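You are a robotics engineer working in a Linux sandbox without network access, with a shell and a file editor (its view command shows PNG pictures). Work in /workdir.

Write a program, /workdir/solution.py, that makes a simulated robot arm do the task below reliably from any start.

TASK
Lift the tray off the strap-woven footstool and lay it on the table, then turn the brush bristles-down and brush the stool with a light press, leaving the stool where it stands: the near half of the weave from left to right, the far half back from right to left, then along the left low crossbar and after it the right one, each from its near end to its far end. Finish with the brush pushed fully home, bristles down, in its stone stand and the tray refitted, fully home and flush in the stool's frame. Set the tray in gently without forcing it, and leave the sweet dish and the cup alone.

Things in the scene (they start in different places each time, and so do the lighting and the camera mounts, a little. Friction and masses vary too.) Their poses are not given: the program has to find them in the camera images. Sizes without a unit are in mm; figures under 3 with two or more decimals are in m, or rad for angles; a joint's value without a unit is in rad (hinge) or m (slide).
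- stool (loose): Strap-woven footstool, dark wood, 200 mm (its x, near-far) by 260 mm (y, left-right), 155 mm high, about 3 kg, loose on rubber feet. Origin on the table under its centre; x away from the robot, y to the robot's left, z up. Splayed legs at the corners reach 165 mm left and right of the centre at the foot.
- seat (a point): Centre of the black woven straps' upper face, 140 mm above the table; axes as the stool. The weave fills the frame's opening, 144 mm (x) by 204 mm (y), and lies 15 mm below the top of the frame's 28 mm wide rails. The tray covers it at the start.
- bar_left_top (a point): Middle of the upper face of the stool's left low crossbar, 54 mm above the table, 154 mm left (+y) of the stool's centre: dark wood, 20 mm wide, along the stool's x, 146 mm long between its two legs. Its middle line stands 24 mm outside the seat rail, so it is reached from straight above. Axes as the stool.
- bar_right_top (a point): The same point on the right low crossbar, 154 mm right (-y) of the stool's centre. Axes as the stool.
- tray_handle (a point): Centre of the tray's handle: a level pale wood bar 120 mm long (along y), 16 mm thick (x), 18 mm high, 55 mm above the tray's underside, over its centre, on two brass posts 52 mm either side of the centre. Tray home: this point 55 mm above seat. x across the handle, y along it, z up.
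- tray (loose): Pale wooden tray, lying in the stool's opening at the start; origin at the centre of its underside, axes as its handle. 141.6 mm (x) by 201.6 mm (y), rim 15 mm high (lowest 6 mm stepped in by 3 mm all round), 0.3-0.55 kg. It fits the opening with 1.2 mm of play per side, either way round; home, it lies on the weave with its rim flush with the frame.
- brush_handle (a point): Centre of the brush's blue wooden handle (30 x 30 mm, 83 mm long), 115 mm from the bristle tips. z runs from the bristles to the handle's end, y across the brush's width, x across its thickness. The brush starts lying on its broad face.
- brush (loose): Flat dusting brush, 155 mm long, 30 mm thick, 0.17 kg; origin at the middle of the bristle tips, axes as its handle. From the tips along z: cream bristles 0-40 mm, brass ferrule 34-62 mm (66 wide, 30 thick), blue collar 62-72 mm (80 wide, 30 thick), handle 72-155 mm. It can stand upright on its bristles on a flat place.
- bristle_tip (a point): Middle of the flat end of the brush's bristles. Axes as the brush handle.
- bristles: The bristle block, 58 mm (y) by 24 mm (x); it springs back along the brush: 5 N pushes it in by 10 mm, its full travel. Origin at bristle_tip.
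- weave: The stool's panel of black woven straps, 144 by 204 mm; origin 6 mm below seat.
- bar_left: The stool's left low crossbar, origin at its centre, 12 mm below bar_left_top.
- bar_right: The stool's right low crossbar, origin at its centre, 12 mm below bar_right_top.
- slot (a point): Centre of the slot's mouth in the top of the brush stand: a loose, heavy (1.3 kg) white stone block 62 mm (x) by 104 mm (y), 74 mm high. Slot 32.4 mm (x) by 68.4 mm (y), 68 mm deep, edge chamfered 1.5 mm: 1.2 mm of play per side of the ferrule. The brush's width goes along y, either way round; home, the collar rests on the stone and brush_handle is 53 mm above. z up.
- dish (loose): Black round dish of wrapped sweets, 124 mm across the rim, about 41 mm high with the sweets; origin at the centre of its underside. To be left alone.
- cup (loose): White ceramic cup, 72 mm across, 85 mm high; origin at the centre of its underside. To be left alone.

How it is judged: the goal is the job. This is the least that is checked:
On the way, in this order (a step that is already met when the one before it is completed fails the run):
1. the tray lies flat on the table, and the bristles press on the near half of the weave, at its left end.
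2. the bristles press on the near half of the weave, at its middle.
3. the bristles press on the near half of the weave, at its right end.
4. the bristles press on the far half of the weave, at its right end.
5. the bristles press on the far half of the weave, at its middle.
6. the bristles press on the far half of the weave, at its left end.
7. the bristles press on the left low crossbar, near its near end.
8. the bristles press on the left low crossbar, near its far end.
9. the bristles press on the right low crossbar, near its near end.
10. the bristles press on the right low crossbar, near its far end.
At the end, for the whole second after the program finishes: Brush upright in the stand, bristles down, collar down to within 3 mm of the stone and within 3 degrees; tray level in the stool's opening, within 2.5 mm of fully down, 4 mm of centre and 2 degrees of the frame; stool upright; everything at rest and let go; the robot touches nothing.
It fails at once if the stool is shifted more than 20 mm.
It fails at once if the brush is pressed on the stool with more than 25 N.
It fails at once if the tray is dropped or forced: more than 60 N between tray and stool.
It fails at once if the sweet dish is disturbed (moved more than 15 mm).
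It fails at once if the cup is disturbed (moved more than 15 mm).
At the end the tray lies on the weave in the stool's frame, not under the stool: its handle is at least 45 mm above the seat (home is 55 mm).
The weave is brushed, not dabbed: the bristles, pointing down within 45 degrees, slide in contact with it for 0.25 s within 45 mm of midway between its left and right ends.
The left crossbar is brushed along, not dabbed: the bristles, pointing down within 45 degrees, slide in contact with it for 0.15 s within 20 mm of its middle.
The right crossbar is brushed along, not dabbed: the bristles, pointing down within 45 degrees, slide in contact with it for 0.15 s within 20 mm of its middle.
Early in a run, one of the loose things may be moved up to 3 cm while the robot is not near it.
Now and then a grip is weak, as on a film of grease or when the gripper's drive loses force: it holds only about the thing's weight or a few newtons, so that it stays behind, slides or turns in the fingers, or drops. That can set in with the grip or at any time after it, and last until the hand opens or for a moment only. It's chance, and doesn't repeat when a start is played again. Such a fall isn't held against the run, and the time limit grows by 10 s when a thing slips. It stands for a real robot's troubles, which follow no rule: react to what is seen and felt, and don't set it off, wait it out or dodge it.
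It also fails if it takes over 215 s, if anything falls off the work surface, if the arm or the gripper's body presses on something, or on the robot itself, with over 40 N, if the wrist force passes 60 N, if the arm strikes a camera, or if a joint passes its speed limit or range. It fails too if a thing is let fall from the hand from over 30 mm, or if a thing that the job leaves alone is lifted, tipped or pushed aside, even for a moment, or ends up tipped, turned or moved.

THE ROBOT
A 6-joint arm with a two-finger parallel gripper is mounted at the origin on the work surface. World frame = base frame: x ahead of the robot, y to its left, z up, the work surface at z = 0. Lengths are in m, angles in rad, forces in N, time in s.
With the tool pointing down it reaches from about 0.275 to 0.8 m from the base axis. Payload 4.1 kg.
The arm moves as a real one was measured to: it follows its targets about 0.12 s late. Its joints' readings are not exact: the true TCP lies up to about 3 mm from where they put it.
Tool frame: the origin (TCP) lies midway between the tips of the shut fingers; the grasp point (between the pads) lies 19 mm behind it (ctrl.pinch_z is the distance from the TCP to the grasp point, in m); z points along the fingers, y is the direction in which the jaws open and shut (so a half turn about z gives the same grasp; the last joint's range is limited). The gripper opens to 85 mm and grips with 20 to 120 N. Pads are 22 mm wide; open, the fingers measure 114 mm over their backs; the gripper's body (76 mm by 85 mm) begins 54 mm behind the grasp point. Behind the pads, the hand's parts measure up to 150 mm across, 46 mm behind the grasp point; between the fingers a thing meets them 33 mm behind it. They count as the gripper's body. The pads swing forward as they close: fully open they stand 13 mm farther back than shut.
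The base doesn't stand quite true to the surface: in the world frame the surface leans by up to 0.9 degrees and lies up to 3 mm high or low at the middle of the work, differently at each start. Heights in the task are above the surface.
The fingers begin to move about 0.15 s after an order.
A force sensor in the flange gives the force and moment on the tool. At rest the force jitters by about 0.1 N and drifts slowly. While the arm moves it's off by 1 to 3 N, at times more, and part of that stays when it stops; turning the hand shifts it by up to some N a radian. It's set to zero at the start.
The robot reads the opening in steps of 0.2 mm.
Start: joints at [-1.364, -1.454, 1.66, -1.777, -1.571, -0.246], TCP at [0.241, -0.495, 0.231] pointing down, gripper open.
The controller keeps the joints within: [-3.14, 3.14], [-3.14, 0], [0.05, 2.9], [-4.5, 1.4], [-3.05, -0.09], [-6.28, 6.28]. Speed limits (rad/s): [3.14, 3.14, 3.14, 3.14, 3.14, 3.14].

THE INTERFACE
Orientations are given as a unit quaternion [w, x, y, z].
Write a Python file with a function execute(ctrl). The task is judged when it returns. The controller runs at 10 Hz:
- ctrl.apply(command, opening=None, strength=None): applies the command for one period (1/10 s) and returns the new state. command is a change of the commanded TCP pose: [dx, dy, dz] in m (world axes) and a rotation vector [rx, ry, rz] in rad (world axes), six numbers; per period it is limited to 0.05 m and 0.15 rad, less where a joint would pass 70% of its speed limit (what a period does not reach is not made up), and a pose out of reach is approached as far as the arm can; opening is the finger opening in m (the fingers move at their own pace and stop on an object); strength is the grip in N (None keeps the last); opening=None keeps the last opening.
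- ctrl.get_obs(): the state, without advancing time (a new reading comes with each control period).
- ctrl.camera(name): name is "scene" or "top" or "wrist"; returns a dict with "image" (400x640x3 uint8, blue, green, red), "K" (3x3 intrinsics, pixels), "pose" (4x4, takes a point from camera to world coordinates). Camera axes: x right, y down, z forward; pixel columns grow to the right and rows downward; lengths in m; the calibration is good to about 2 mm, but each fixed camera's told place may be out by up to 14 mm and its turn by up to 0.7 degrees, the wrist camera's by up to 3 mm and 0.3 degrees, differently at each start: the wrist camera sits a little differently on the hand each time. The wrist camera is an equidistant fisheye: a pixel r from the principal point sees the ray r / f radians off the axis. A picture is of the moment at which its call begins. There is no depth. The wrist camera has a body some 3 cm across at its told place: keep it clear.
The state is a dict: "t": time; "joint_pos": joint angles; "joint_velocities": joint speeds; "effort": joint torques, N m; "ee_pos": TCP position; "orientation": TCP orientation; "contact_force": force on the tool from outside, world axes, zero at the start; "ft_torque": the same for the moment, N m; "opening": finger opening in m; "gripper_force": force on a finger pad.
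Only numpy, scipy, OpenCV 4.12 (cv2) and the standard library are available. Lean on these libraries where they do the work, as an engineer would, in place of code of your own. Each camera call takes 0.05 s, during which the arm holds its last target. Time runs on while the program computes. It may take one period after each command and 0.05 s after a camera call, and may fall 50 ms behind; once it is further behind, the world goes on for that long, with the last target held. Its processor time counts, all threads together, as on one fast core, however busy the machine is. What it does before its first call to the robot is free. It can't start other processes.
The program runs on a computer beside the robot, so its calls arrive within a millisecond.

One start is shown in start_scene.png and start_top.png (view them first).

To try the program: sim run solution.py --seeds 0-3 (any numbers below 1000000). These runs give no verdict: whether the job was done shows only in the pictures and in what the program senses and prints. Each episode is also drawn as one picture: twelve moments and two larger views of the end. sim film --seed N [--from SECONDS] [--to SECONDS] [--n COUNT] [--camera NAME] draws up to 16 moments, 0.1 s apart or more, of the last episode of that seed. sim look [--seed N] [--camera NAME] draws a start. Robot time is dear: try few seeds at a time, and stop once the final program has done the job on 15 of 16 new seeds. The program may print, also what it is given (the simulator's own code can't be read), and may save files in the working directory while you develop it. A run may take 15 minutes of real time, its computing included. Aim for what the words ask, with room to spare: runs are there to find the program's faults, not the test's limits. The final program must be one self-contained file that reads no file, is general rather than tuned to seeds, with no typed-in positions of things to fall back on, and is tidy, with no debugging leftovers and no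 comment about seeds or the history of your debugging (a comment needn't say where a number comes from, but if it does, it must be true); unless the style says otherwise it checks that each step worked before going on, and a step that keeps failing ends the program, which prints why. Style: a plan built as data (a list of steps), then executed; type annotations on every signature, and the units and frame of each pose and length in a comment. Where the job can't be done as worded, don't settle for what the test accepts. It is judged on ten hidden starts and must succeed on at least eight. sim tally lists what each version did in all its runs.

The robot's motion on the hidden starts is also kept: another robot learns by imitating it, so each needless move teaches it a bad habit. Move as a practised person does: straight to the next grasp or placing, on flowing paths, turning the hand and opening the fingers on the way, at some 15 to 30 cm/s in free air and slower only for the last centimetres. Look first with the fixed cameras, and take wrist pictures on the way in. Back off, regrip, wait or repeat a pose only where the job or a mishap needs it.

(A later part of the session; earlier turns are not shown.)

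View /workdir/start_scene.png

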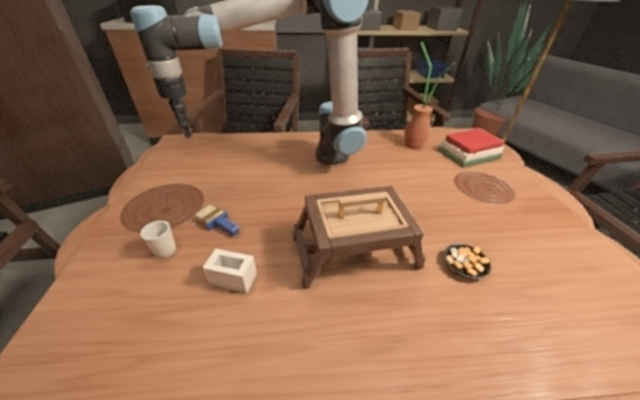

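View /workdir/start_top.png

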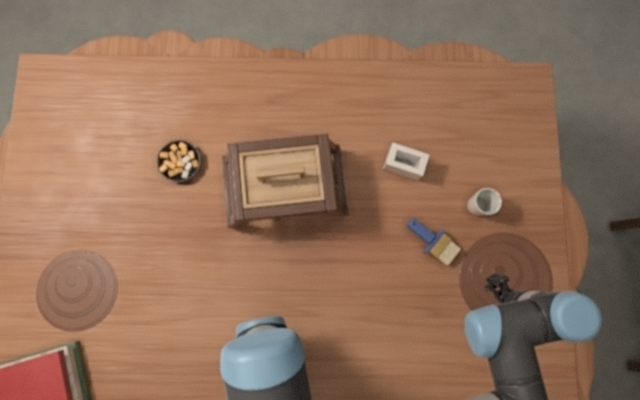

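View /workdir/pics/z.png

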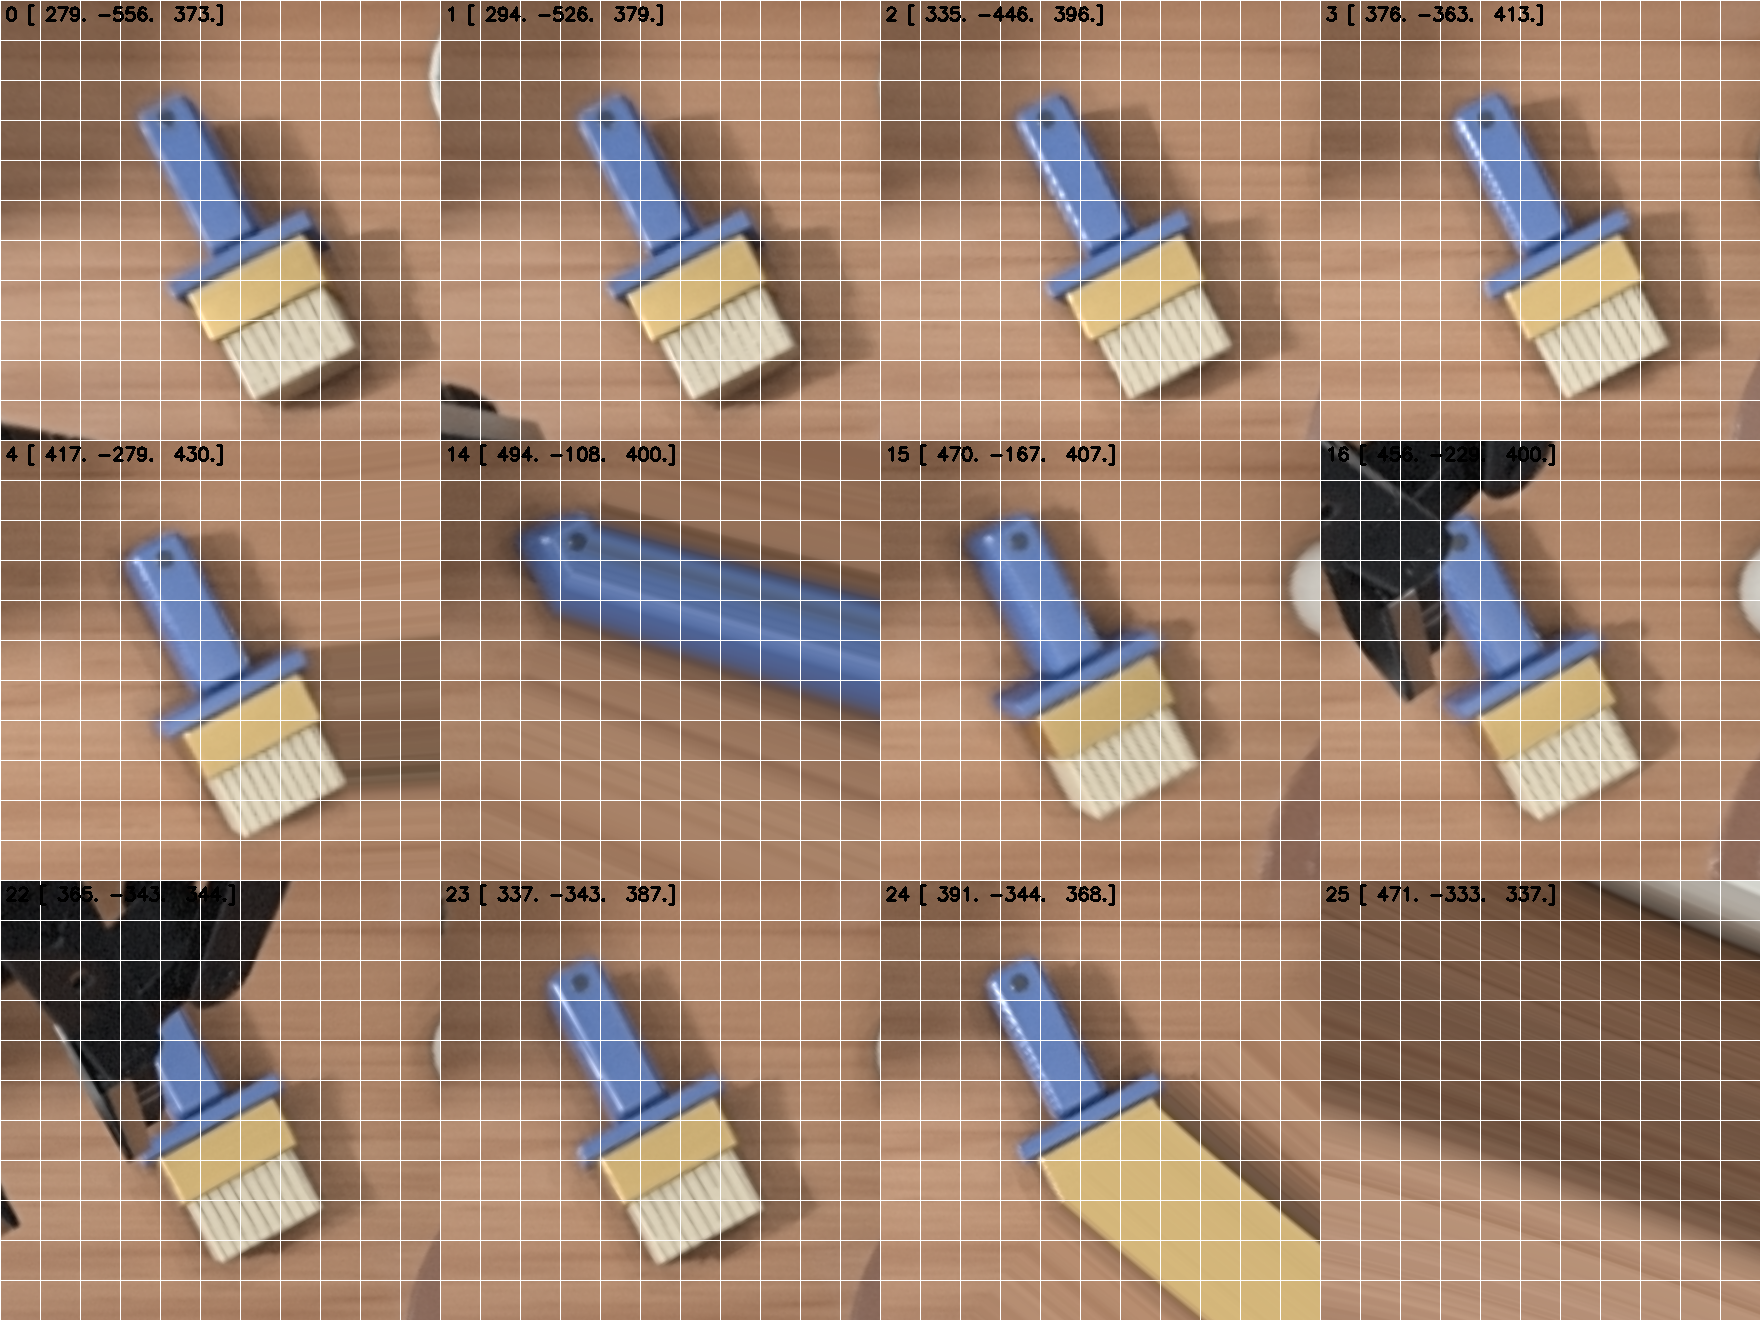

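```bash
cd /workdir; python3 - <<'E'
s=open('dev/part1.py').read()
s=s.replace("GAMMA = float(__import__('os').environ.get('G',2.2))\n","")
s=s.replace("COLOUR_WEIGHTS =","GAMMA = 1.6  # edges are located on pixel values raised to this power\nCOLOUR_WEIGHTS =")
s=s.replace("""    paint=[(corners(BRISTLES), CREAM), (corners(FERRULE), BRASS),
           (corners(COLLAR), BLUE), (corners(HANDLE), BLUE)],
""","""    paint=[(corners(HANDLE), BLUE), (corners(COLLAR), BLUE),
           (corners(BRISTLES)[4:], CREAM), (corners(FERRULE)[4:], BRASS)],
""")
s=s.replace("edges(HANDLE, 3, 3)","edges(HANDLE, 3, 5)")
s=s.replace("box(22, (42.7, 50), (-50.5, -13))","box(19.7, (42.7, 50), (-33, -13))")
s=s.replace("""def hand_boxes""","""def hand_spheres(opening: float) -> Array:
    \"\"\"Spheres (x, y, z, radius in the tool frame) round the hand, its camera and the wrist.\"\"\"
    half = opening * 500
    sides = [(0, half + 6, -9, 11), (0, half + 9, -30, 14), (0, 36, -62, 21), (0, 56, -70, 21)]
    middle = [(0, 0, -105, 45), (0, 0, -145, 43), (0, 0, -195, 46), (0, 0, -272, 65), (71, -6, -142, 24)]
    return np.array([*sides, *(np.array(sides) * [1, -1, 1, 1]), *middle]) / 1000


def hand_boxes""")
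open('dev/part1.py','w').write(s)
E
cat > dev/part2.py <<'E'


# ---------------------------------------------------------------- the arm

PERIOD = 0.1
FAST, BRISK, SLOW, CREEP = 0.27, 0.15, 0.06, 0.014  # TCP speeds, m/s
TURN_RATE = 1.1                                     # rad/s
SMOOTHING = 4                                       # periods over which corners are rounded
Target = Callable[[], Pose]                         # a TCP pose that follows the latest sightings


class Trouble(Exception):
    """A step went wrong and may be tried again."""


class Slip(Trouble):
    """The thing in the hand has moved in the fingers or left them."""


class Arm:
    """Flowing TCP motion: a lead pose runs along straight lines, and its running mean is commanded."""

    def __init__(self, ctrl: Any) -> None:
        self.ctrl = ctrl
        self.state = ctrl.get_obs()
        self.commanded = self.lead = self.tcp
        self.trail = deque([self.lead] * SMOOTHING, SMOOTHING)
        self.forces = deque([self.force], 6)
        self.opening: float | None = None   # m
        self.strength: float | None = None  # N
        self.after_tick: Callable[[], None] = lambda: None

    @property
    def tcp(self) -> Pose:
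        pose = shift(*self.state['ee_pos'])
        pose[:3, :3] = Rotation.from_quat(self.state['orientation'], scalar_first=True).as_matrix()
        return pose

    @property
    def force(self) -> Array:
        return np.array(self.state['contact_force'])

    @property
    def time(self) -> float:
        return self.state['t']

    def tick(self) -> None:
        """Run one control period."""
        self.trail.append(self.lead)
        steps = [np.hstack(gap(self.commanded, pose)) for pose in self.trail]
        step = np.mean(steps, axis=0)
        self.state = self.ctrl.apply(step, opening=self.opening, strength=self.strength)
        self.commanded = displaced(self.commanded, step[:3], step[3:])
        self.forces.append(self.force)
        self.after_tick()

    def wait(self, periods: int) -> None:
        for _ in range(periods):
            self.tick()

    def halt(self) -> None:
        """Drop the motion still under way and stay where the arm is."""
        self.lead = self.tcp
        self.trail.extend([self.lead] * SMOOTHING)

    def glide(self, target: Target, speed: float, until: Callable[[], bool] = lambda: False) -> bool:
        """Lead straight to the target without stopping there; True if until ended the move."""
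        while not until():
            move, spin = gap(self.lead, target())
            periods = max(norm(move) / speed / PERIOD, norm(spin) / TURN_RATE / PERIOD, 1)
            self.lead = displaced(self.lead, move / periods, spin / periods)
            self.tick()
            if periods < 1.3:
                self.lead = target()
                return False
        return True

    def arrive(self, target: Target, within: float) -> None:
        """Let the arm catch up with the target to within a distance (m)."""
        for _ in range(15):
            move, spin = gap(self.tcp, target())
            if norm(move) + 0.1 * norm(spin) < within:
                return
            self.glide(target, SLOW)
        raise Trouble("the arm does not reach its target")

    def press(self, target: Target, force: float) -> bool:
        """Creep down to the target until the upward force has grown by force (N); True if it has."""
        readings = [reading[2] for reading in self.forces]

        def touching() -> bool:
            readings.append(self.force[2])
            return readings[-1] - np.median(readings[-12:-2] or readings) > force

        touched = self.glide(target, CREEP, touching)
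        self.halt()
        return touched


# ---------------------------------------------------------------- what the robot knows

@dataclass
class Thing:
    name: str
    shape: Shape
    pose: Pose
    sighted: float = -np.inf  # time of the last good fit in a wrist picture


def levelled(pose: Pose, shape: Shape) -> Pose:
    """The pose of a thing at rest, turned about the middle of its upper face to stand level."""
    top = pose @ inv(shape.rest) @ shift(z=shape.height)
    return shift(*top[:3, 3]) @ turn(z=np.arctan2(top[1, 0], top[0, 0])) @ shift(z=-shape.height) @ shape.rest


def outline_points(shape: Shape) -> Array:
    """Spheres of no radius (x, y, z, 0) spread over a thing's edges, in its own frame."""
    points = np.vstack([edges(block, 60).points for block in shape.solid] + [*map(corners, shape.solid)])
    return np.c_[points, np.zeros(len(points))]


class Scene:
    """The things' poses, kept up to date from the cameras."""

    def __init__(self, arm: Arm) -> None:
        self.arm = arm
        self.mount_error = np.eye(4)                      # of the wrist camera, tool frame
        self.place_errors = {'top': np.zeros(3), 'scene': np.zeros(3)}  # of the fixed cameras, world
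        self.held: Thing | None = None
        self.grip = np.eye(4)                             # pose of the held thing in the tool frame
        top, wrist = self.view('top'), self.view('wrist')
        self.calibrate_wrist(wrist)
        self.stool = Thing('stool', COVERED_STOOL, self.find(COVERED_STOOL, top, 'stool'))
        self.brush = Thing('brush', BRUSH, self.find(BRUSH, top, 'brush'))
        self.dish = Thing('dish', DISH, self.find(DISH, top, 'dish'))
        self.stand, self.cup = self.find_white_things(top)
        self.tray = Thing('tray', TRAY, self.stool.pose @ shift(z=SEAT))
        self.things = [self.stool, self.tray, self.brush, self.stand, self.cup, self.dish]
        self.calibrate_top(wrist)

    def view(self, name: str) -> View:
        self.arm.state = self.arm.ctrl.get_obs()
        shot, tcp = self.arm.ctrl.camera(name), self.arm.tcp
        if name != 'wrist':
            return View(shot['image'], shot['K'], shift(*-self.place_errors[name]) @ shot['pose'], False)
        pose = tcp @ inv(self.mount_error) @ inv(tcp) @ shot['pose']
        return View(shot['image'], shot['K'], pose, True, [(hand_boxes(self.arm.state['opening']), tcp)])

    def calibrate_wrist(self, view: View) -> None:
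        """Find how the wrist camera sits on the hand from where it sees the open pads."""
        tcp = self.arm.tcp
        bare = replace(view, screens=[])
        fit = fit_edges(PADS, tcp, bare, np.array([0.003] * 3 + [1e-5] * 3), (10, 6, 4, 2))
        self.mount_error = inv(tcp) @ fit.pose
        view.pose = tcp @ inv(fit.pose) @ view.pose

    def calibrate_top(self, wrist: View) -> None:
        """Correct the top camera, and all it found, by the wrist camera's sighting of the brush."""
        from_top = self.brush.pose[:3, 3]
        if self.sight(self.brush, wrist):
            self.place_errors['top'] = (from_top - self.brush.pose[:3, 3]) * [1, 1, 0]
            for thing in self.things:
                if thing is not self.brush:
                    thing.pose = shift(*-self.place_errors['top']) @ thing.pose

    @staticmethod
    def search_everywhere(shape: Shape, view: View) -> Pose:
        """The best match within the arm's reach, to about a centimetre."""
        yaws = np.arange(-shape.period / 2, shape.period / 2, 0.26) if shape.period else [0.0]
        cell = 0.014 if shape.height > 0.1 else 0.008
        return search_table(shape, view, shift(x=0.5) @ shape.rest, (0.3, 0.65), yaws, cell)[0]

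    @staticmethod
    def search_near(shape: Shape, view: View, pose: Pose, reach: float = 0.02) -> tuple[Pose, float]:
        yaws = np.linspace(-0.2, 0.2, 7) if shape.period else [0.0]
        return search_table(shape, view, pose, (reach, reach), yaws, 0.005 if shape.height > 0.1 else 0.003)

    def find(self, shape: Shape, view: View, name: str) -> Pose:
        pose, score = self.search_near(shape, view, self.search_everywhere(shape, view))
        if score < 0.35:
            raise Trouble(f"the top camera does not show the {name}")
        return pose

    def find_white_things(self, view: View) -> tuple[Thing, Thing]:
        """The stand and the cup: the two best white matches, told apart by shape."""
        first = self.search_everywhere(STAND, view)
        second = self.search_everywhere(STAND, replace(view, screens=[(STAND.solid * 1.2, first)]))
        pairs = [(self.search_near(STAND, view, a), self.search_near(CUP, view, b))
                 for a, b in ((first, second), (second, first))]
        stand, cup = max(pairs, key=lambda pair: pair[0][1] + pair[1][1])
        if min(stand[1], cup[1]) < 0.35:
            raise Trouble("the top camera does not show the stand and the cup")
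        return Thing('stand', STAND, stand[0]), Thing('cup', CUP, cup[0])

    def screened(self, view: View, thing: Thing) -> View:
        """The view, with the other things that may hide this one as screens."""
        others = [other for other in (self.stool, self.stand, self.tray, self.brush)
                  if other is not thing and (other is self.held or thing is self.held
                                             or other is self.stool)]
        grow = np.array([[-1], [1]]) * 0.0015
        result = copy(view)
        result.screens = view.screens + [
            (other.shape.solid + grow * (other is self.held), other.pose) for other in others]
        return result

    def sight(self, thing: Thing, view: View) -> bool:
        """Update a resting thing from a wrist picture; False if the picture does not settle it."""
        view, shape = self.screened(view, thing), thing.shape
        guess = levelled(thing.pose, shape)
        doubt = np.abs(np.r_[shape.rest[:3, :3].T @ [0.01, 0.01, 0.003],
                             shape.rest[:3, :3].T @ [0.006, 0.006, 0.1]])
        tracking = self.arm.time - thing.sighted < 1.0
        fit = fit_edges(shape, guess, view, doubt, (4, 3, 2)) if tracking else None
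        if not (fit and fit.good) and view.shows(carry(guess, shape.edges.points[::5])).mean() > 0.45:
            guess, score = self.search_near(shape, view, guess, 0.045)
            fit = fit_edges(shape, guess, view, doubt) if score > 0.3 else None
        if not (fit and fit.good):
            return False
        thing.pose, thing.sighted = fit.pose, self.arm.time
        return True

    def clearance(self, tcps: Array, opening: float, ignore: Sequence[Thing] = ()) -> Array:
        """For TCP poses (n, 4, 4), the room (m) between the hand with its load and all else."""
        spheres = hand_spheres(opening)
        if self.held:
            load = outline_points(self.held.shape)
            spheres = np.vstack([spheres, np.c_[carry(self.grip, load[:, :3]), load[:, 3]]])
        centres = carry(tcps, spheres[:, :3])
        room = centres[..., 2].copy()
        for thing in self.things:
            if thing is not self.held and not any(thing is other for other in ignore):
                local = carry(inv(thing.pose), centres)
                bounds = np.array([[thing.shape.solid[:, 0].min(0), thing.shape.solid[:, 1].max(0)]])
                near = distance_to_boxes(local, bounds) - spheres[:, 3] < ROOM
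                room[near] = np.minimum(room[near], distance_to_boxes(local[near], thing.shape.solid))
        return (room - spheres[:, 3]).min(-1)

    def table_height(self, place: Array) -> float:
        """World z of the table at a world (x, y), from the things sighted on it."""
        feet = np.array([(t.pose @ inv(t.shape.rest))[:3, 3] for t in (self.stool, self.brush, self.stand)
                         if t.sighted > -np.inf and t is not self.held])
        feet = feet[np.abs(feet[:, 2]) < 0.015]
        rows = np.vstack([np.c_[np.ones(len(feet)), feet[:, :2] - place], np.diag([0.2, 0.2, 0.2])])
        return float(np.linalg.lstsq(rows, np.r_[feet[:, 2], 0, 0, 0], rcond=None)[0][0])


def plan_route(scene: Scene, start: Pose, goal: Pose, opening: float) -> list[tuple[float, Pose]]:
    """The shortest arch from start to goal that leaves room: its corners, as (share of the way, TCP)."""
    move, spin = gap(start, goal)
    top = max(start[2, 3], goal[2, 3])
    arches = [np.array([start[:3, 3], goal[:3, 3]])]
    for rise, early, late in itertools.product((0, 0.02, 0.045, 0.08, 0.12, 0.17, 0.24), (0, 0.3, 0.6), (0.7, 1)):
        arch = start[:3, 3] + np.outer([0, early, late, 1], move)
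        arch[1:3, 2] = top + rise
        arches.append(arch)
    best_cost, best = np.inf, []
    for arch in sorted(arches, key=lambda points: norm(np.diff(points, axis=0)).sum()):
        covered = np.r_[0, np.cumsum(norm(np.diff(arch, axis=0)) + 1e-9)]
        if covered[-1] >= best_cost:
            break
        shares = covered / covered[-1]
        samples = np.linspace(0, 1, int(max(covered[-1] / FAST, norm(spin) / TURN_RATE) / PERIOD) + 2)
        path = np.c_[tuple(np.interp(samples, shares, axis) for axis in arch.T) + (samples,)]
        path = uniform_filter1d(np.pad(path, ((1, 1), (0, 0)), 'edge'), SMOOTHING, axis=0, mode='nearest')
        tcps = np.array([displaced(start, row[:3] - start[:3, 3], row[3] * spin) for row in path])
        crowding = np.maximum(1 - scene.clearance(tcps, opening) / ROOM, 0)
        cost = covered[-1] + 0.4 * (crowding ** 3).sum()
        if cost < best_cost:
            best_cost = cost
            best = [(share, displaced(start, point - start[:3, 3], share * spin))
                    for share, point in zip(shares[1:], arch[1:]) if share > 1e-6]
    return best


# ---------------------------------------------------------------- skills

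ROOM = 0.03                      # kept from other things on the way
SEAT, RAIL, BAR = 0.14, 0.155, 0.054  # heights of the weave, the frame and the crossbars
PRESS = 0.005                    # the bristles' travel while brushing: 2.5 N
SLOT_DEPTH = 0.062               # of the bristle tips below the stone when the collar rests on it
TRAY_GRASP = shift(z=0.033) @ turn(z=-np.pi / 2) @ turn(x=np.pi)  # TCP in the tray's frame


def brush_grasp(lean: float) -> Pose:
    """TCP in the brush's frame, the hand leaning by lean (rad) from its z axis towards its x axis."""
    return shift(x=0.008, z=0.125) @ turn(y=lean) @ turn(x=np.pi) @ shift(z=0.0187)


@dataclass(frozen=True)
class Stroke:
    """A straight pass of the bristle tips over a face at a height, from and to (x, y), stool frame."""
    start: tuple[float, float]
    end: tuple[float, float]
    height: float
    speed: float
    lift_off: bool = True


class Robot:
    """The skills the plan is made of. Each checks its own result and raises Trouble if it failed."""

    def __init__(self, ctrl: Any) -> None:
        self.arm = Arm(ctrl)
        self.scene = Scene(self.arm)
        self.arm.after_tick = self.watch
        self.watched: list[Thing] = []       # resting things to look at on the way
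        self.picture: View | None = None     # taken, but not yet searched for them
        self.picture_time = -np.inf
        self.first_grip = np.eye(4)          # of the held thing, tool frame
        self.tray_home = np.eye(4)
        self.brushing = False

    def watch(self) -> None:
        """Runs after each control period: looks about twice a second."""
        arm, scene = self.arm, self.scene
        if self.picture:
            picture, self.picture = self.picture, None
            for thing in self.watched:
                scene.sight(thing, picture)
        elif (self.watched or scene.held) and arm.time - self.picture_time > 0.39:
            self.picture, self.picture_time = scene.view('wrist'), arm.time
            if scene.held:
                self.check_grip(self.picture)

    def check_grip(self, view: View) -> None:
        scene, tcp = self.scene, self.arm.tcp
        thing = scene.held
        thing.pose = tcp @ scene.grip
        doubt = np.array([0.003, 0.0003, 0.003, 0.003, 0.03, 0.003] if thing is scene.brush
                         else [0.0003, 0.003, 0.003, 0.03, 0.003, 0.003])
        fit = fit_edges(thing.shape, thing.pose, scene.screened(view, thing), doubt, (5, 3, 2))
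        if fit.good and not self.brushing:
            thing.pose, scene.grip = fit.pose, inv(tcp) @ fit.pose

    def holding_at(self, pose: Callable[[], Pose]) -> Target:
        """The TCP target that brings the held thing to a world pose."""
        return lambda: pose() @ inv(self.scene.grip)

    def travel(self, target: Target) -> None:
        """Flow to the target through free air."""
        goal = target()
        for share, corner in plan_route(self.scene, self.arm.lead, goal, self.arm.opening):
            self.arm.glide(lambda: displaced(corner, *(share * part for part in gap(goal, target()))), FAST)

    def rise(self, height: float, speed: float = BRISK) -> None:
        goal = shift(z=height) @ self.arm.lead
        self.arm.glide(lambda: goal, speed)

    def require_sighting(self, thing: Thing) -> None:
        for _ in range(14):
            if self.arm.time - thing.sighted < 1.5:
                return
            self.arm.tick()
        raise Trouble(f"the wrist camera does not find the {thing.name}")

    def take(self, thing: Thing, grasp: Pose, width: float) -> None:
        """Grip a thing that is width (m) across, with the TCP at grasp in the thing's frame."""
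        arm, scene = self.arm, self.scene
        self.watched = [thing]
        arm.opening = width + 0.035

        def short_by(distance: float) -> Target:
            return lambda: levelled(thing.pose, thing.shape) @ grasp @ shift(z=-distance)

        self.travel(short_by(0.075))
        self.require_sighting(thing)
        arm.glide(short_by(0.02), BRISK)
        arm.opening = width + 0.016
        arm.glide(short_by(0), SLOW)
        self.watched = []
        arm.arrive(short_by(0), 0.004)
        arm.opening, arm.strength = 0.0, 60
        for _ in range(12):
            arm.tick()
            if arm.state['gripper_force'] > 30:
                break
        if abs(arm.state['opening'] - width) > 0.004:
            raise Trouble(f"the fingers missed the {thing.name}")
        scene.held, scene.grip = thing, inv(arm.tcp) @ thing.pose
        self.check_grip(scene.view('wrist'))
        self.first_grip = scene.grip

    def let_go(self) -> None:
        """Open the fingers and draw them back off the held thing."""
        arm, scene = self.arm, self.scene
        width = arm.state['opening']
        scene.held.pose, scene.held = arm.tcp @ scene.grip, None
        arm.opening = width + 0.03
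        for _ in range(10):
            arm.tick()
            if arm.state['opening'] > width + 0.008:
                break
        away = arm.lead @ shift(z=-0.05)
        arm.glide(lambda: away, BRISK)

    def take_tray(self) -> None:
        scene = self.scene
        self.take(scene.tray, TRAY_GRASP, 0.016)
        if scene.stool.shape is COVERED_STOOL:
            self.tray_home = levelled(scene.tray.pose, TRAY)
            scene.stool.shape, scene.stool.pose = STOOL, self.tray_home @ shift(z=-SEAT)
            scene.stool.sighted = self.arm.time
        self.rise(0.035)

    def take_brush(self) -> None:
        self.take(self.scene.brush, brush_grasp(np.radians(50)), 0.03)
        self.rise(0.04)

    def free_spot(self) -> Pose:
        """A tray pose on the table, clear of the other things, on the way to the brush."""
        scene = self.scene
        spots = np.array([(x, y, 0) for x in np.arange(0.2, 0.7, 0.01) for y in np.arange(-0.4, 0.4, 0.02)
                          if 0.315 < np.hypot(x, y) < 0.7])
        facing = self.tray_home.copy()
        facing[:3, 3] = 0
        rim = spots[:, None] + carry(facing, np.vstack([corners(TRAY_RIM)[::2], edges(TRAY_RIM, 50).points]))
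        others = [thing for thing in scene.things if thing is not scene.tray]
        room = np.min([distance_to_boxes(carry(inv(t.pose), rim), np.array(
            [[t.shape.solid[:, 0].min(0), t.shape.solid[:, 1].max(0)]])).min(1) for t in others], axis=0)
        way = 3 * norm(spots - self.tray_home[:3, 3]) + norm(spots - scene.brush.pose[:3, 3])
        spot = spots[np.argmin(way + 30 * np.maximum(0.06 - room, 0))]
        return shift(*spot[:2], scene.table_height(spot[:2])) @ facing

    def lay_tray(self) -> None:
        spot = self.free_spot()
        self.travel(self.holding_at(lambda: shift(z=0.04) @ spot))
        self.arm.glide(self.holding_at(lambda: shift(z=0.007) @ spot), 0.1)
        if not self.arm.press(self.holding_at(lambda: shift(z=-0.012) @ spot), 3.5):
            raise Trouble("the tray did not meet the table")
        self.let_go()

    def brush_along(self, stroke: Stroke) -> None:
        arm, scene = self.arm, self.scene

        def tips_at(place: tuple[float, float], height: float) -> Target:
            return self.holding_at(lambda: levelled(scene.stool.pose, STOOL) @ shift(*place, height)
                                   @ turn(z=-np.pi / 2))

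        low = stroke.height - PRESS
        if not self.brushing:
            self.watched = [scene.stool] if stroke.height == SEAT else []
            self.travel(tips_at(stroke.start, RAIL + 0.033))
            self.watched = []
            arm.glide(tips_at(stroke.start, stroke.height + 0.012), 0.2)
            self.brushing = True
            arm.glide(tips_at(stroke.start, low), SLOW)
        else:
            arm.glide(tips_at(stroke.start, low), stroke.speed)
        arm.wait(2)
        arm.glide(tips_at(stroke.end, low), stroke.speed)
        arm.wait(2)
        if stroke.lift_off:
            arm.glide(tips_at(stroke.end, RAIL + 0.033), 0.2)
            self.brushing = False

    def stand_brush(self) -> None:
        arm, scene = self.arm, self.scene
        facing = turn(z=np.pi)

        def above_home(height: float) -> Target:
            return self.holding_at(lambda: nearest_way_round(levelled(scene.stand.pose, STAND), facing)
                                   @ shift(z=STAND.height - SLOT_DEPTH + height))

        self.watched = [scene.stand]
        self.travel(above_home(SLOT_DEPTH + 0.045))
        self.require_sighting(scene.stand)
        arm.glide(above_home(SLOT_DEPTH + 0.008), 0.1)
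        self.watched = []
        self.brushing = True
        arm.glide(above_home(0.005), SLOW)
        arm.press(above_home(-0.008), 4)
        self.let_go()
        self.brushing = False

    def refit_tray(self) -> None:
        arm = self.arm

        def above_home(height: float) -> Target:
            return self.holding_at(lambda: self.tray_home @ shift(z=height))

        self.travel(above_home(0.048))
        arm.glide(above_home(0.02), 0.1)
        arm.arrive(above_home(0.018), 0.004)
        arm.press(above_home(-0.005), 3.5)
        self.let_go()
        arm.wait(5)


def execute(ctrl: Any) -> None:
    robot = Robot(ctrl)
    robot.take_tray()
    robot.lay_tray()
    robot.take_brush()
    for stroke in (Stroke((-0.036, 0.082), (-0.036, -0.082), SEAT, 0.13, False),
                   Stroke((0.036, -0.082), (0.036, 0.082), SEAT, 0.13),
                   Stroke((-0.033, 0.157), (0.033, 0.157), BAR, 0.08),
                   Stroke((-0.033, -0.157), (0.033, -0.157), BAR, 0.08)):
        robot.brush_along(stroke)
    robot.stand_brush()
    robot.take_tray()
    robot.refit_tray()
E
sed -i 's/^from dataclasses import dataclass, field/from copy import copy\nfrom dataclasses import dataclass, field, replace/' dev/part1.py
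cat > dev/rec.py <<'E'


# ======== development recorder
import pickle as _pk, os as _os, time as _tm, traceback as _tb
_REC=dict(obs=[],pics=[],ev=[])
class _Ctrl:
    def __init__(s,c): s.c=c; s.pinch_z=c.pinch_z; s.MotionError=c.MotionError
    def get_obs(s): return s.c.get_obs()
    def apply(s,cmd,opening=None,strength=None):
        o=s.c.apply(cmd,opening=opening,strength=strength); _REC['obs'].append(dict(o,cmd=np.array(cmd),op=opening)); _REC['t']=o['t']; return o
    def camera(s,n):
        o=s.c.get_obs(); c=s.c.camera(n); sc=_REC.get('scene')
        _REC['pics'].append(dict(c,name=n,obs=o,poses={t.name:t.pose for t in sc.things} if sc else {},held=sc.held.name if sc and sc.held else None,grip=sc.grip if sc else None)); return c
def _ev(*a): _REC['ev'].append((_REC.get('t',0),len(_REC['pics'])-1)+a)
def _wrap(cls,name):
    f=getattr(cls,name)
    def g(self,*a,**k):
        _ev('>',name,*[x.name if hasattr(x,'name') else x for x in a if isinstance(x,(float,str)) or hasattr(x,'name')])
        try: r=f(self,*a,**k)
        except Exception as e: _ev('!',name,repr(e)); raise
        if r is not None and not isinstance(r,np.ndarray): _ev('<',name,r)
        return r
    setattr(cls,name,g)
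for _n,_f in list(vars(Robot).items()):
    if callable(_f) and not isinstance(_f,staticmethod) and not _n.startswith('_') and _n not in('watch','check_grip','holding_at','rise','feel_press','guard'): _wrap(Robot,_n)
_wrap(Arm,'press')
_fe=fit_edges
def fit_edges(shape,*a,**k):
    f=_fe(shape,*a,**k); _ev('fit',[n for n,v in globals().items() if v is shape][0],f.pose,f.seen,f.agreed); return f
_si=Scene.__init__
def _init(s,*a): _si(s,*a); _REC['scene']=s; _REC['mount']=s.mount_error
Scene.__init__=_init
_ex=execute
def execute(ctrl):
    try: _ex(_Ctrl(ctrl))
    except Exception: print(_tb.format_exc()[-900:])
    finally:
        _REC.pop('scene',None); _os.makedirs('/workdir/runs',exist_ok=True)
        p='/workdir/runs/r%03d.pkl'%len(_os.listdir('/workdir/runs'))
        print(p,'end t=%.1f'%_REC.get('t',0)); _pk.dump(_REC,open(p,'wb'))
E
cat > dev/build.sh <<'E'
cd /workdir; cat dev/part1.py dev/part2.py > solution.py; cat solution.py dev/rec.py > dev/recorded.py
E
cat > dev/show.py <<'E'
from tools import *
import sys
r=pickle.load(open('runs/r%03d.pkl'%int(sys.argv[1]),'rb'));a,b=map(float,sys.argv[2:4]) if len(sys.argv)>3 else (0,999);mode=sys.argv[4] if len(sys.argv)>4 else 'ef'
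L=[]
for e in r['ev']:
    if e[2]=='fit':
        if 'f' in mode:
            p=r['pics'][e[1]];T=e[4];held=p['held'] and p['held'].upper() in e[3]
            if held:T=np.linalg.inv(T)@tcp(p['obs']);s='%s %s'%(T[:3,3]*1e3,np.degrees((R.from_matrix(T[:3,:3])*R.from_euler('x',np.pi).inv()).as_euler('ZYX')))
            else:s=fmt(T if 'BRUSH' not in e[3] else T@np.array([[0,0,1,0],[0,1,0,0],[-1,0,0,.08],[0,0,0,1]]))
            L.append((e[0],'      p%d %s%s %s %d %.2f'%(e[1],'held ' if held else '',e[3],s,e[5],e[6])))
    elif 'e' in mode:L.append((e[0],' '.join(map(str,e[2:]))))
if 'o' in mode:
    for o in r['obs']:L.append((o['t']-1e-6,'   %s F%s M%s op%.1f g%.0f'%(o['ee_pos']*1e3,o['contact_force'],np.array2string(o['ft_torque'],precision=2),o['opening']*1e3,o['gripper_force'])))
for t,s in sorted(L,key=lambda x:x[0]):
    if a<=t<=b:print('%.2f'%t,s)
E
sh dev/build.sh
cat > dev/t5.py <<'E'
from tools import *
import sys;sys.path.insert(0,'.');import solution as S
class C:
    def __init__(s,d):s.d=d
    def get_obs(s):return s.d['obs']
    def camera(s,n):return s.d[n]
for f in sorted(glob.glob('data/start_*.pkl')):
    d=pickle.load(open(f,'rb'));t=time.process_time();r=S.Robot(C(d));sc=r.scene
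    print('%.2f'%(time.process_time()-t),sc.mount_error[:3,3]*1e3,sc.place_errors['top']*1e3,*[(t.pose[:2,3]*1e3).round() for t in sc.things],fmt(sc.brush.pose@S.inv(S.BRUSH.rest)))
E
OMP_NUM_THREADS=1 python3 dev/t5.py
```

```text
0.36 [-0.6  1.3 -0.8] [0. 0. 0.] [561. -28.] [561. -28.] [ 356. -421.] [ 642. -329.] [ 470. -535.] [633. 293.] [ 428. -386.    0.] [-154.03    0.      0.  ]
0.34 [-0.3 -1.6 -0.4] [-13.2  22.6   0. ] [546.  33.] [546.  33.] [ 360. -475.] [612. 327.] [ 491. -550.] [ 609. -332.] [ 417.8 -419.9   -1.8] [-136.56   -0.01   -0.  ]
0.38 [-1.3  0.8  0.1] [0. 0. 0.] [542. -19.] [542. -19.] [ 348. -439.] [ 655. -321.] [ 508. -521.] [620. 328.] [ 415. -395.    0.] [-146.39    0.      0.  ]
0.36 [ 1.6  0.6 -2. ] [-2.4 -4.3  0. ] [525. -33.] [525. -33.] [ 368. -472.] [614. 327.] [ 541. -561.] [ 614. -324.] [ 426.4 -417.4   -2.4] [-136.98    0.02   -0.  ]
0.41 [1.8 0.5 1.9] [-16.7   9.2   0. ] [573.  -9.] [573.  -9.] [ 379. -446.] [624. 339.] [ 539. -536.] [ 637. -313.] [ 438.8 -392.2   -0.1] [-138.19    0.01    0.  ]
0.35 [3.1 1.2 1.1] [0. 0. 0.] [556.  28.] [556.  28.] [ 321. -417.] [ 615. -326.] [ 479. -520.] [609. 333.] [ 388. -373.    0.] [-146.39    0.      0.  ]
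0.35 [ 0.7  1.3 -2.1] [-4.7 -3.3  0. ] [552. -16.] [552. -16.] [ 367. -470.] [ 609. -336.] [ 479. -565.] [590. 339.] [ 416.3 -406.3   -0.8] [-127.63    0.01    0.  ]
0.33 [ 1.1 -0.5 -0.7] [0.9 4.7 0. ] [550.  28.] [550.  28.] [ 371. -452.] [603. 318.] [ 476. -544.] [ 640. -322.] [ 436.2 -404.9   -2.3] [-143.95    0.      0.01]
0.32 [ 0.3 -0.6 -0.7] [0. 0. 0.] [537.  42.] [537.  42.] [ 327. -455.] [604. 305.] [ 471. -559.] [ 609. -328.] [ 394. -411.    0.] [-146.39    0.      0.  ]
0.31 [ 0.9  1.6 -0.8] [0. 0. 0.] [575. -14.] [575. -14.] [ 338. -445.] [ 628. -315.] [ 534. -509.] [601. 333.] [ 407. -405.    0.] [-150.21    0.      0.  ]
0.37 [-0.4 -1.4  0.9] [0. 0. 0.] [565. -28.] [565. -28.] [ 343. -416.] [615. 342.] [ 523. -547.] [ 596. -312.] [ 407. -368.    0.] [-142.95    0.      0.  ]
0.32 [-1.5  1.3  0.8] [-16.7   3.    0. ] [526.  -8.] [526.  -8.] [ 381. -444.] [621. 304.] [ 482. -545.] [ 626. -326.] [ 440.  -390.2   -2.8] [-137.38   -0.01    0.02]
0.34 [ 1.8  0.2 -1.8] [-8.2 16.5  0. ] [536.  34.] [536.  34.] [ 382. -429.] [ 628. -319.] [ 542. -527.] [604. 292.] [ 439.8 -373.9   -0.4] [-136.57    0.      0.01]
0.34 [ 0.7  1.9 -1.2] [13.8 12.5  0. ] [561.  29.] [561.  29.] [ 381. -425.] [ 625. -342.] [ 523. -520.] [595. 310.] [ 431.  -362.2   -2.8] [-128.8    -0.02    0.  ]
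0.36 [-0.3  1.1 -0.5] [0. 0. 0.] [556.  -5.] [556.  -5.] [ 354. -432.] [620. 359.] [ 537. -529.] [ 612. -304.] [ 423. -392.    0.] [-150.21    0.      0.  ]
0.38 [ 1.4 -2.2 -1.9] [-0.4  5.1  0. ] [552.  28.] [552.  28.] [ 352. -425.] [617. 345.] [ 536. -546.] [ 615. -336.] [ 401.3 -362.    -3.2] [-127.94   -0.03   -0.03]
```

```bash
cd /workdir; cat > dev/t6.py <<'E'
from tools import *
import sys;sys.path.insert(0,'.');import solution as S
class C:
    def __init__(s,d):s.d=d
    def get_obs(s):return s.d['obs']
    def camera(s,n):return s.d[n]
ims=[]
for f in sorted(glob.glob('data/start_*.pkl'))[:6]:
    d=pickle.load(open(f,'rb'));r=S.Robot(C(d));sc=r.scene;v=sc.view('wrist')
    g,s=sc.search_near(S.BRUSH,v,sc.brush.pose,.045);ft=S.fit_edges(S.BRUSH,g,v,np.array([.003,.01,.01,.1,.006,.006]))
    print(s,fmt(g@S.inv(S.BRUSH.rest)),fmt(ft.pose@S.inv(S.BRUSH.rest)),ft.agreed)
    im=draw(S,v,[(S.BRUSH,ft.pose)],5);P,A=S.visible_edges(S.BRUSH,ft.pose,v);w=v.project(S.carry(ft.pose,P));n=S.unit(v.project(S.carry(ft.pose,P+1e-5*A))-w)[:,::-1]*[1,-1]
    o,c=S.edge_offsets(v,w,n,3)
    for p in w+o[:,None]*n:cv2.circle(im,tuple(np.round((p+.5)*5-.5).astype(int)),1,(0,0,255),-1)
    ims.append(cv2.getRectSubPix(im,(640,480),tuple(map(float,(w.max(0)+w.min(0))*2.5))))
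cv2.imwrite('pics/z.png',grid(ims,3))
E
python3 dev/t6.py
```

View /workdir/pics/z.png

```text
0.8855252758729448 [ 428. -389.    0.] [-150.21    0.      0.  ] [ 429.9 -387.7   -1.5] [-152.38    0.01    0.  ] 0.4657534246575342
0.8388547120354733 [ 417.8 -419.9   -1.8] [-136.56   -0.01   -0.  ] [ 418.1 -419.5   -2.7] [-136.56   -0.     -0.01] 0.7321428571428571
0.8364434711404799 [ 406. -404.    0.] [-146.39    0.      0.  ] [ 407.8 -400.7   -2.2] [-147.39   -0.02   -0.03] 0.38144329896907214
0.8603499291098868 [ 426.4 -417.4   -2.4] [-136.98    0.02   -0.  ] [ 427.3 -416.5   -4.9] [-136.98    0.03   -0.01] 0.6964285714285714
0.8615197797388146 [ 438.8 -392.2   -0.1] [-138.19    0.01    0.  ] [ 438.9 -392.1   -0.2] [-138.21    0.03    0.01] 0.5882352941176471
0.7698904767778455 [ 391. -382.    0.] [-146.39    0.      0.  ] [ 393.5 -380.5   -1. ] [-145.32   -0.02   -0.01] 0.5
```

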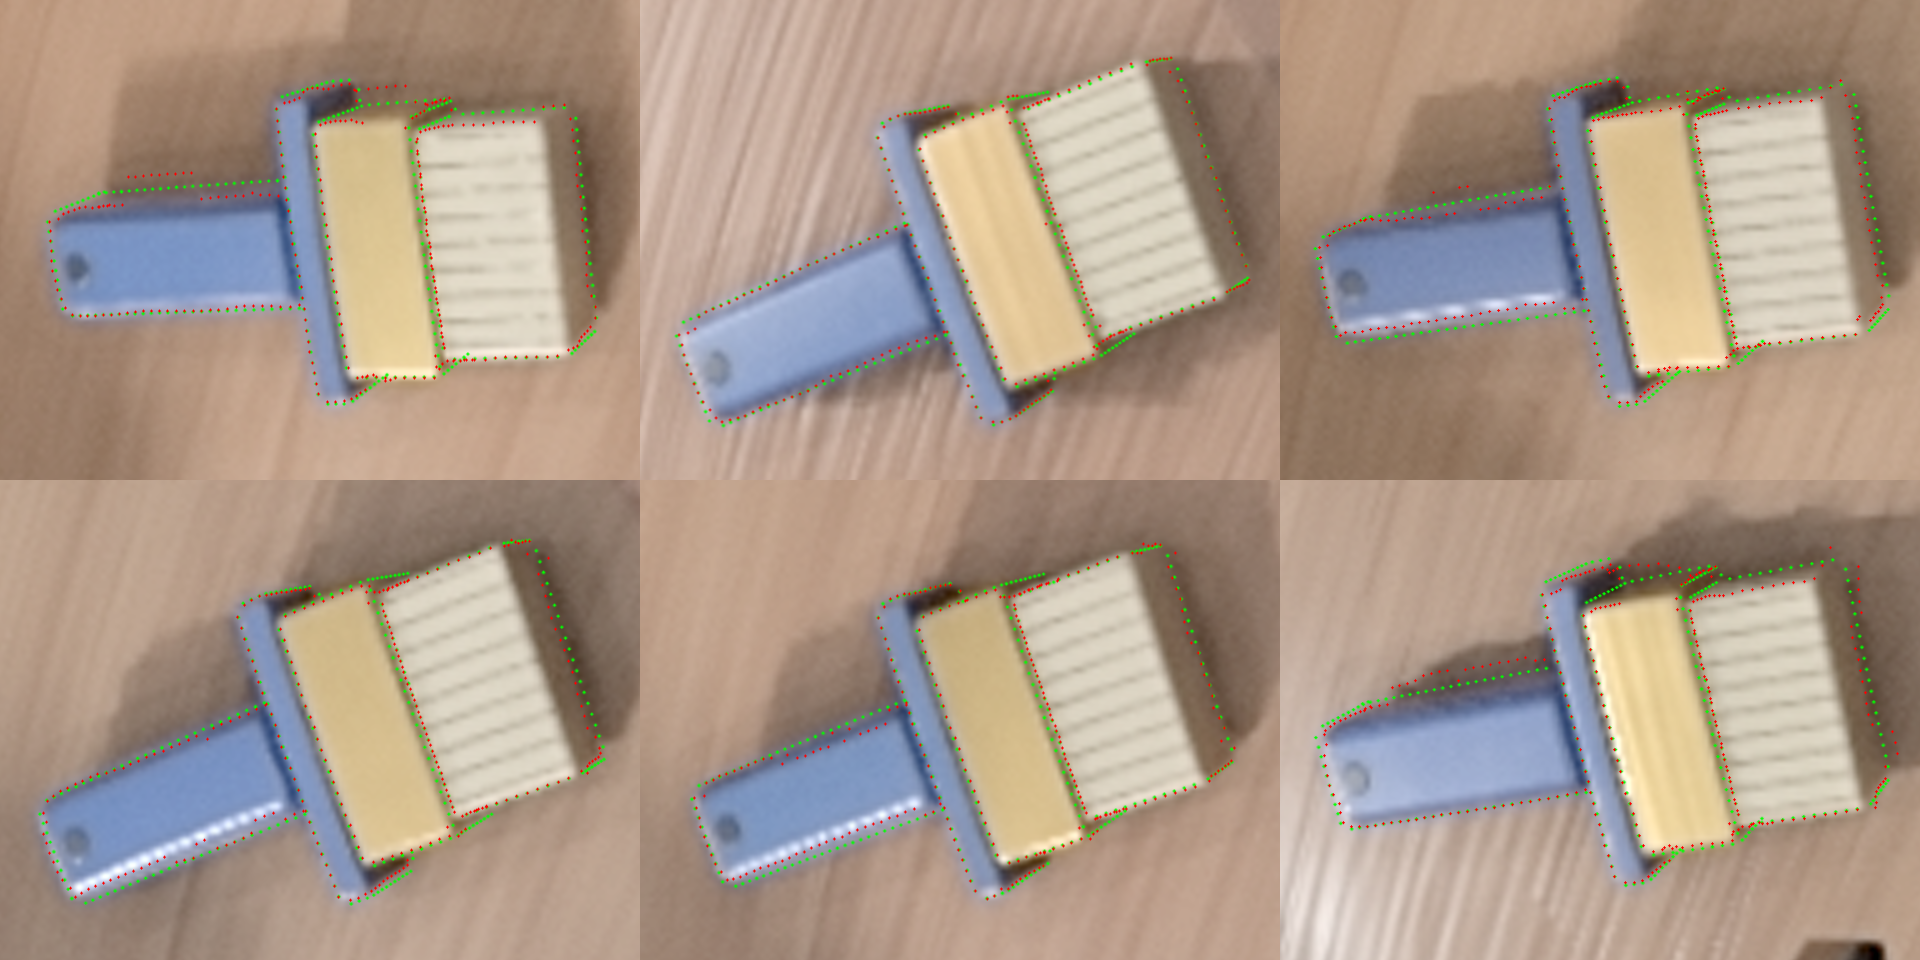

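```bash
cd /workdir; python3 - <<'E'
s=open('dev/part1.py').read()
s=s.replace("""    marked: Array   # visible against the thing itself, not only on its outline
""","""    marked: Array   # (n, 2) whether the edge shows whenever that face does
    outline: Array  # whether the edge shows when it is on the thing's outline
""")
s=s.replace("marked = (a, i) in marks or (b, j) in marks","marked = (a, i) in marks, (b, j) in marks")
s=s.replace("if marked or outline else","if any(marked) or outline else")
s=s.replace("bevel / 1000, marked))","bevel / 1000, marked, outline))")
s=s.replace("wanted = on_outline | (model.marked & (facing.max(1) > 0))","wanted = (model.outline & on_outline) | (model.marked & (facing > 0.1)).any(1)")
s=s.replace("""    edges=joined(edges(BRISTLES, 3), edges(FERRULE, 3, 1.5, ((2, 0), (2, 1))),
                 edges(COLLAR, 3, 1.5), edges(HANDLE, 3, 5)),
""","""    edges=joined(edges(BRISTLES, 2.5, 0, BROAD, False), edges(FERRULE, 2.5, 1, BROAD, False),
                 edges(COLLAR, 3, 1, BROAD, False), edges(HANDLE, 6, 5, BROAD, False)),
""")
s=s.replace("TOP = ((2, 1),)","TOP, BROAD = ((2, 1),), ((0, 0), (0, 1))")
s=s.replace("""    shown = view.shows(probes) & ~hidden(probes, view.eye, cores, pose)""","""    shown = view.shows(probes) & ~hidden(probes, view.eye, cores, pose)
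    shown &= distance_to_boxes(model.points[wanted] + 0.001 * outward[wanted], shape.solid) > -0.0005""")
open('dev/part1.py','w').write(s)
E
sh dev/build.sh; python3 dev/t6.py;  python3 dev/t5.py | cut -c1-45; sim run dev/recorded.py --seeds 0-0
```

```text
0.874261498016389 [ 429.  -389.     0.1] [-152.52   -0.      0.  ] [ 429.  -389.     0.1] [-152.55   -0.      0.01] 0.935251798561151
0.8413435891501 [ 417.  -420.6   -0.6] [-136.46   -0.02   -0.  ] [ 417.4 -420.2   -1.4] [-136.5    -0.04   -0.  ] 0.8273381294964028
0.8375394312875714 [ 407.4 -403.2   -0.4] [-148.61    0.01    0.02] [ 407.6 -403.    -0.7] [-148.65    0.03    0.05] 0.7985611510791367
0.8599494532833145 [ 425.4 -418.6   -0.9] [-137.04    0.03    0.  ] [ 425.8 -418.2   -2. ] [-137.1     0.06    0.  ] 0.7841726618705036
0.8628531069908862 [ 438.7 -392.8   -0.1] [-138.96   -0.01    0.01] [ 438.8 -392.7   -0.3] [-138.99   -0.01    0.01] 0.8992805755395683
0.7806032029544079 [ 393.  -380.9   -0.5] [-145.65    0.      0.01] [ 393.2 -380.6   -1. ] [-145.65    0.      0.03] 0.7738095238095238
0.30 [-0.6  1.3 -0.8] [-1.9  4.9 -0. ] [563. 
0.31 [-0.3 -1.6 -0.4] [-12.5  23.3   0. ] [54
0.33 [-1.3  0.8  0.1] [9.2 5.5 0. ] [533. -25
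0.39 [ 1.6  0.6 -2. ] [-1.3 -3.2  0. ] [524. 
0.44 [1.8 0.5 1.9] [-15.9   8.9   0. ] [572. 
0.46 [3.1 1.2 1.1] [-5.6  8.7  0. ] [562.  19
0.46 [ 0.7  1.3 -2.1] [-4.5 -2.7  0. ] [551. 
0.31 [ 1.1 -0.5 -0.7] [2.2 5.5 0. ] [549.  27
0.28 [ 0.3 -0.6 -0.7] [-3.  -3.1 -0. ] [540. 
0.32 [ 0.9  1.6 -0.8] [10.4  9.3  0. ] [565. 
0.33 [-0.4 -1.4  0.9] [-7.3  9.2 -0. ] [572. 
0.34 [-1.5  1.3  0.8] [-15.2   4.2   0. ] [52
0.37 [ 1.8  0.2 -1.8] [-7.5 17.1 -0. ] [536. 
0.37 [ 0.7  1.9 -1.2] [14.3 13.2  0. ] [561. 
0.47 [-0.3  1.1 -0.5] [-0.9 13.9  0. ] [557. 
0.50 [ 1.4 -2.2 -1.9] [0.6 6.6 0. ] [551.  26
seed 0: ran (5.54 s, 0.09 s of it while the program computed)
  peaks (forces smoothed over 0.04 s; joint_speed as a share of its limit): {'wrist_N': 1.9, 'joint_speed': 0.28}
  printed:
    l(ctrl))
             ~~~^^^^^^^^^^^^^
      File "/workdir/dev/recorded.py", line 932, in execute
        robot.take_tray()
        ~~~~~~~~~~~~~~~^^
      File "/workdir/dev/recorded.py", line 961, in g
        try: r=f(self,*a,**k)
               ~^^^^^^^^^^^^^
      File "/workdir/dev/recorded.py", line 839, in take_tray
        self.take(scene.tray, TRAY_GRASP, 0.016)
        ~~~~~~~~~^^^^^^^^^^^^^^^^^^^^^^^^^^^^^^^
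      File "/workdir/dev/recorded.py", line 961, in g
        try: r=f(self,*a,**k)
               ~^^^^^^^^^^^^^
      File "/workdir/dev/recorded.py", line 807, in take
        self.require_sighting(thing)
        ~~~~~~~~~~~~~~~~~~~~~^^^^^^^
      File "/workdir/dev/recorded.py", line 961, in g
        try: r=f(self,*a,**k)
               ~^^^^^^^^^^^^^
      File "/workdir/dev/recorded.py", line 795, in require_sighting
        raise Trouble(f"the wrist camera does not find the {thing.name}")
    program.Trouble: the wrist camera does not find the tray
    
    /workdir/runs/r000.pkl end t=4.2
seed 0 drawn, picture: /workdir/pics/film_18_0.png
1 run
```

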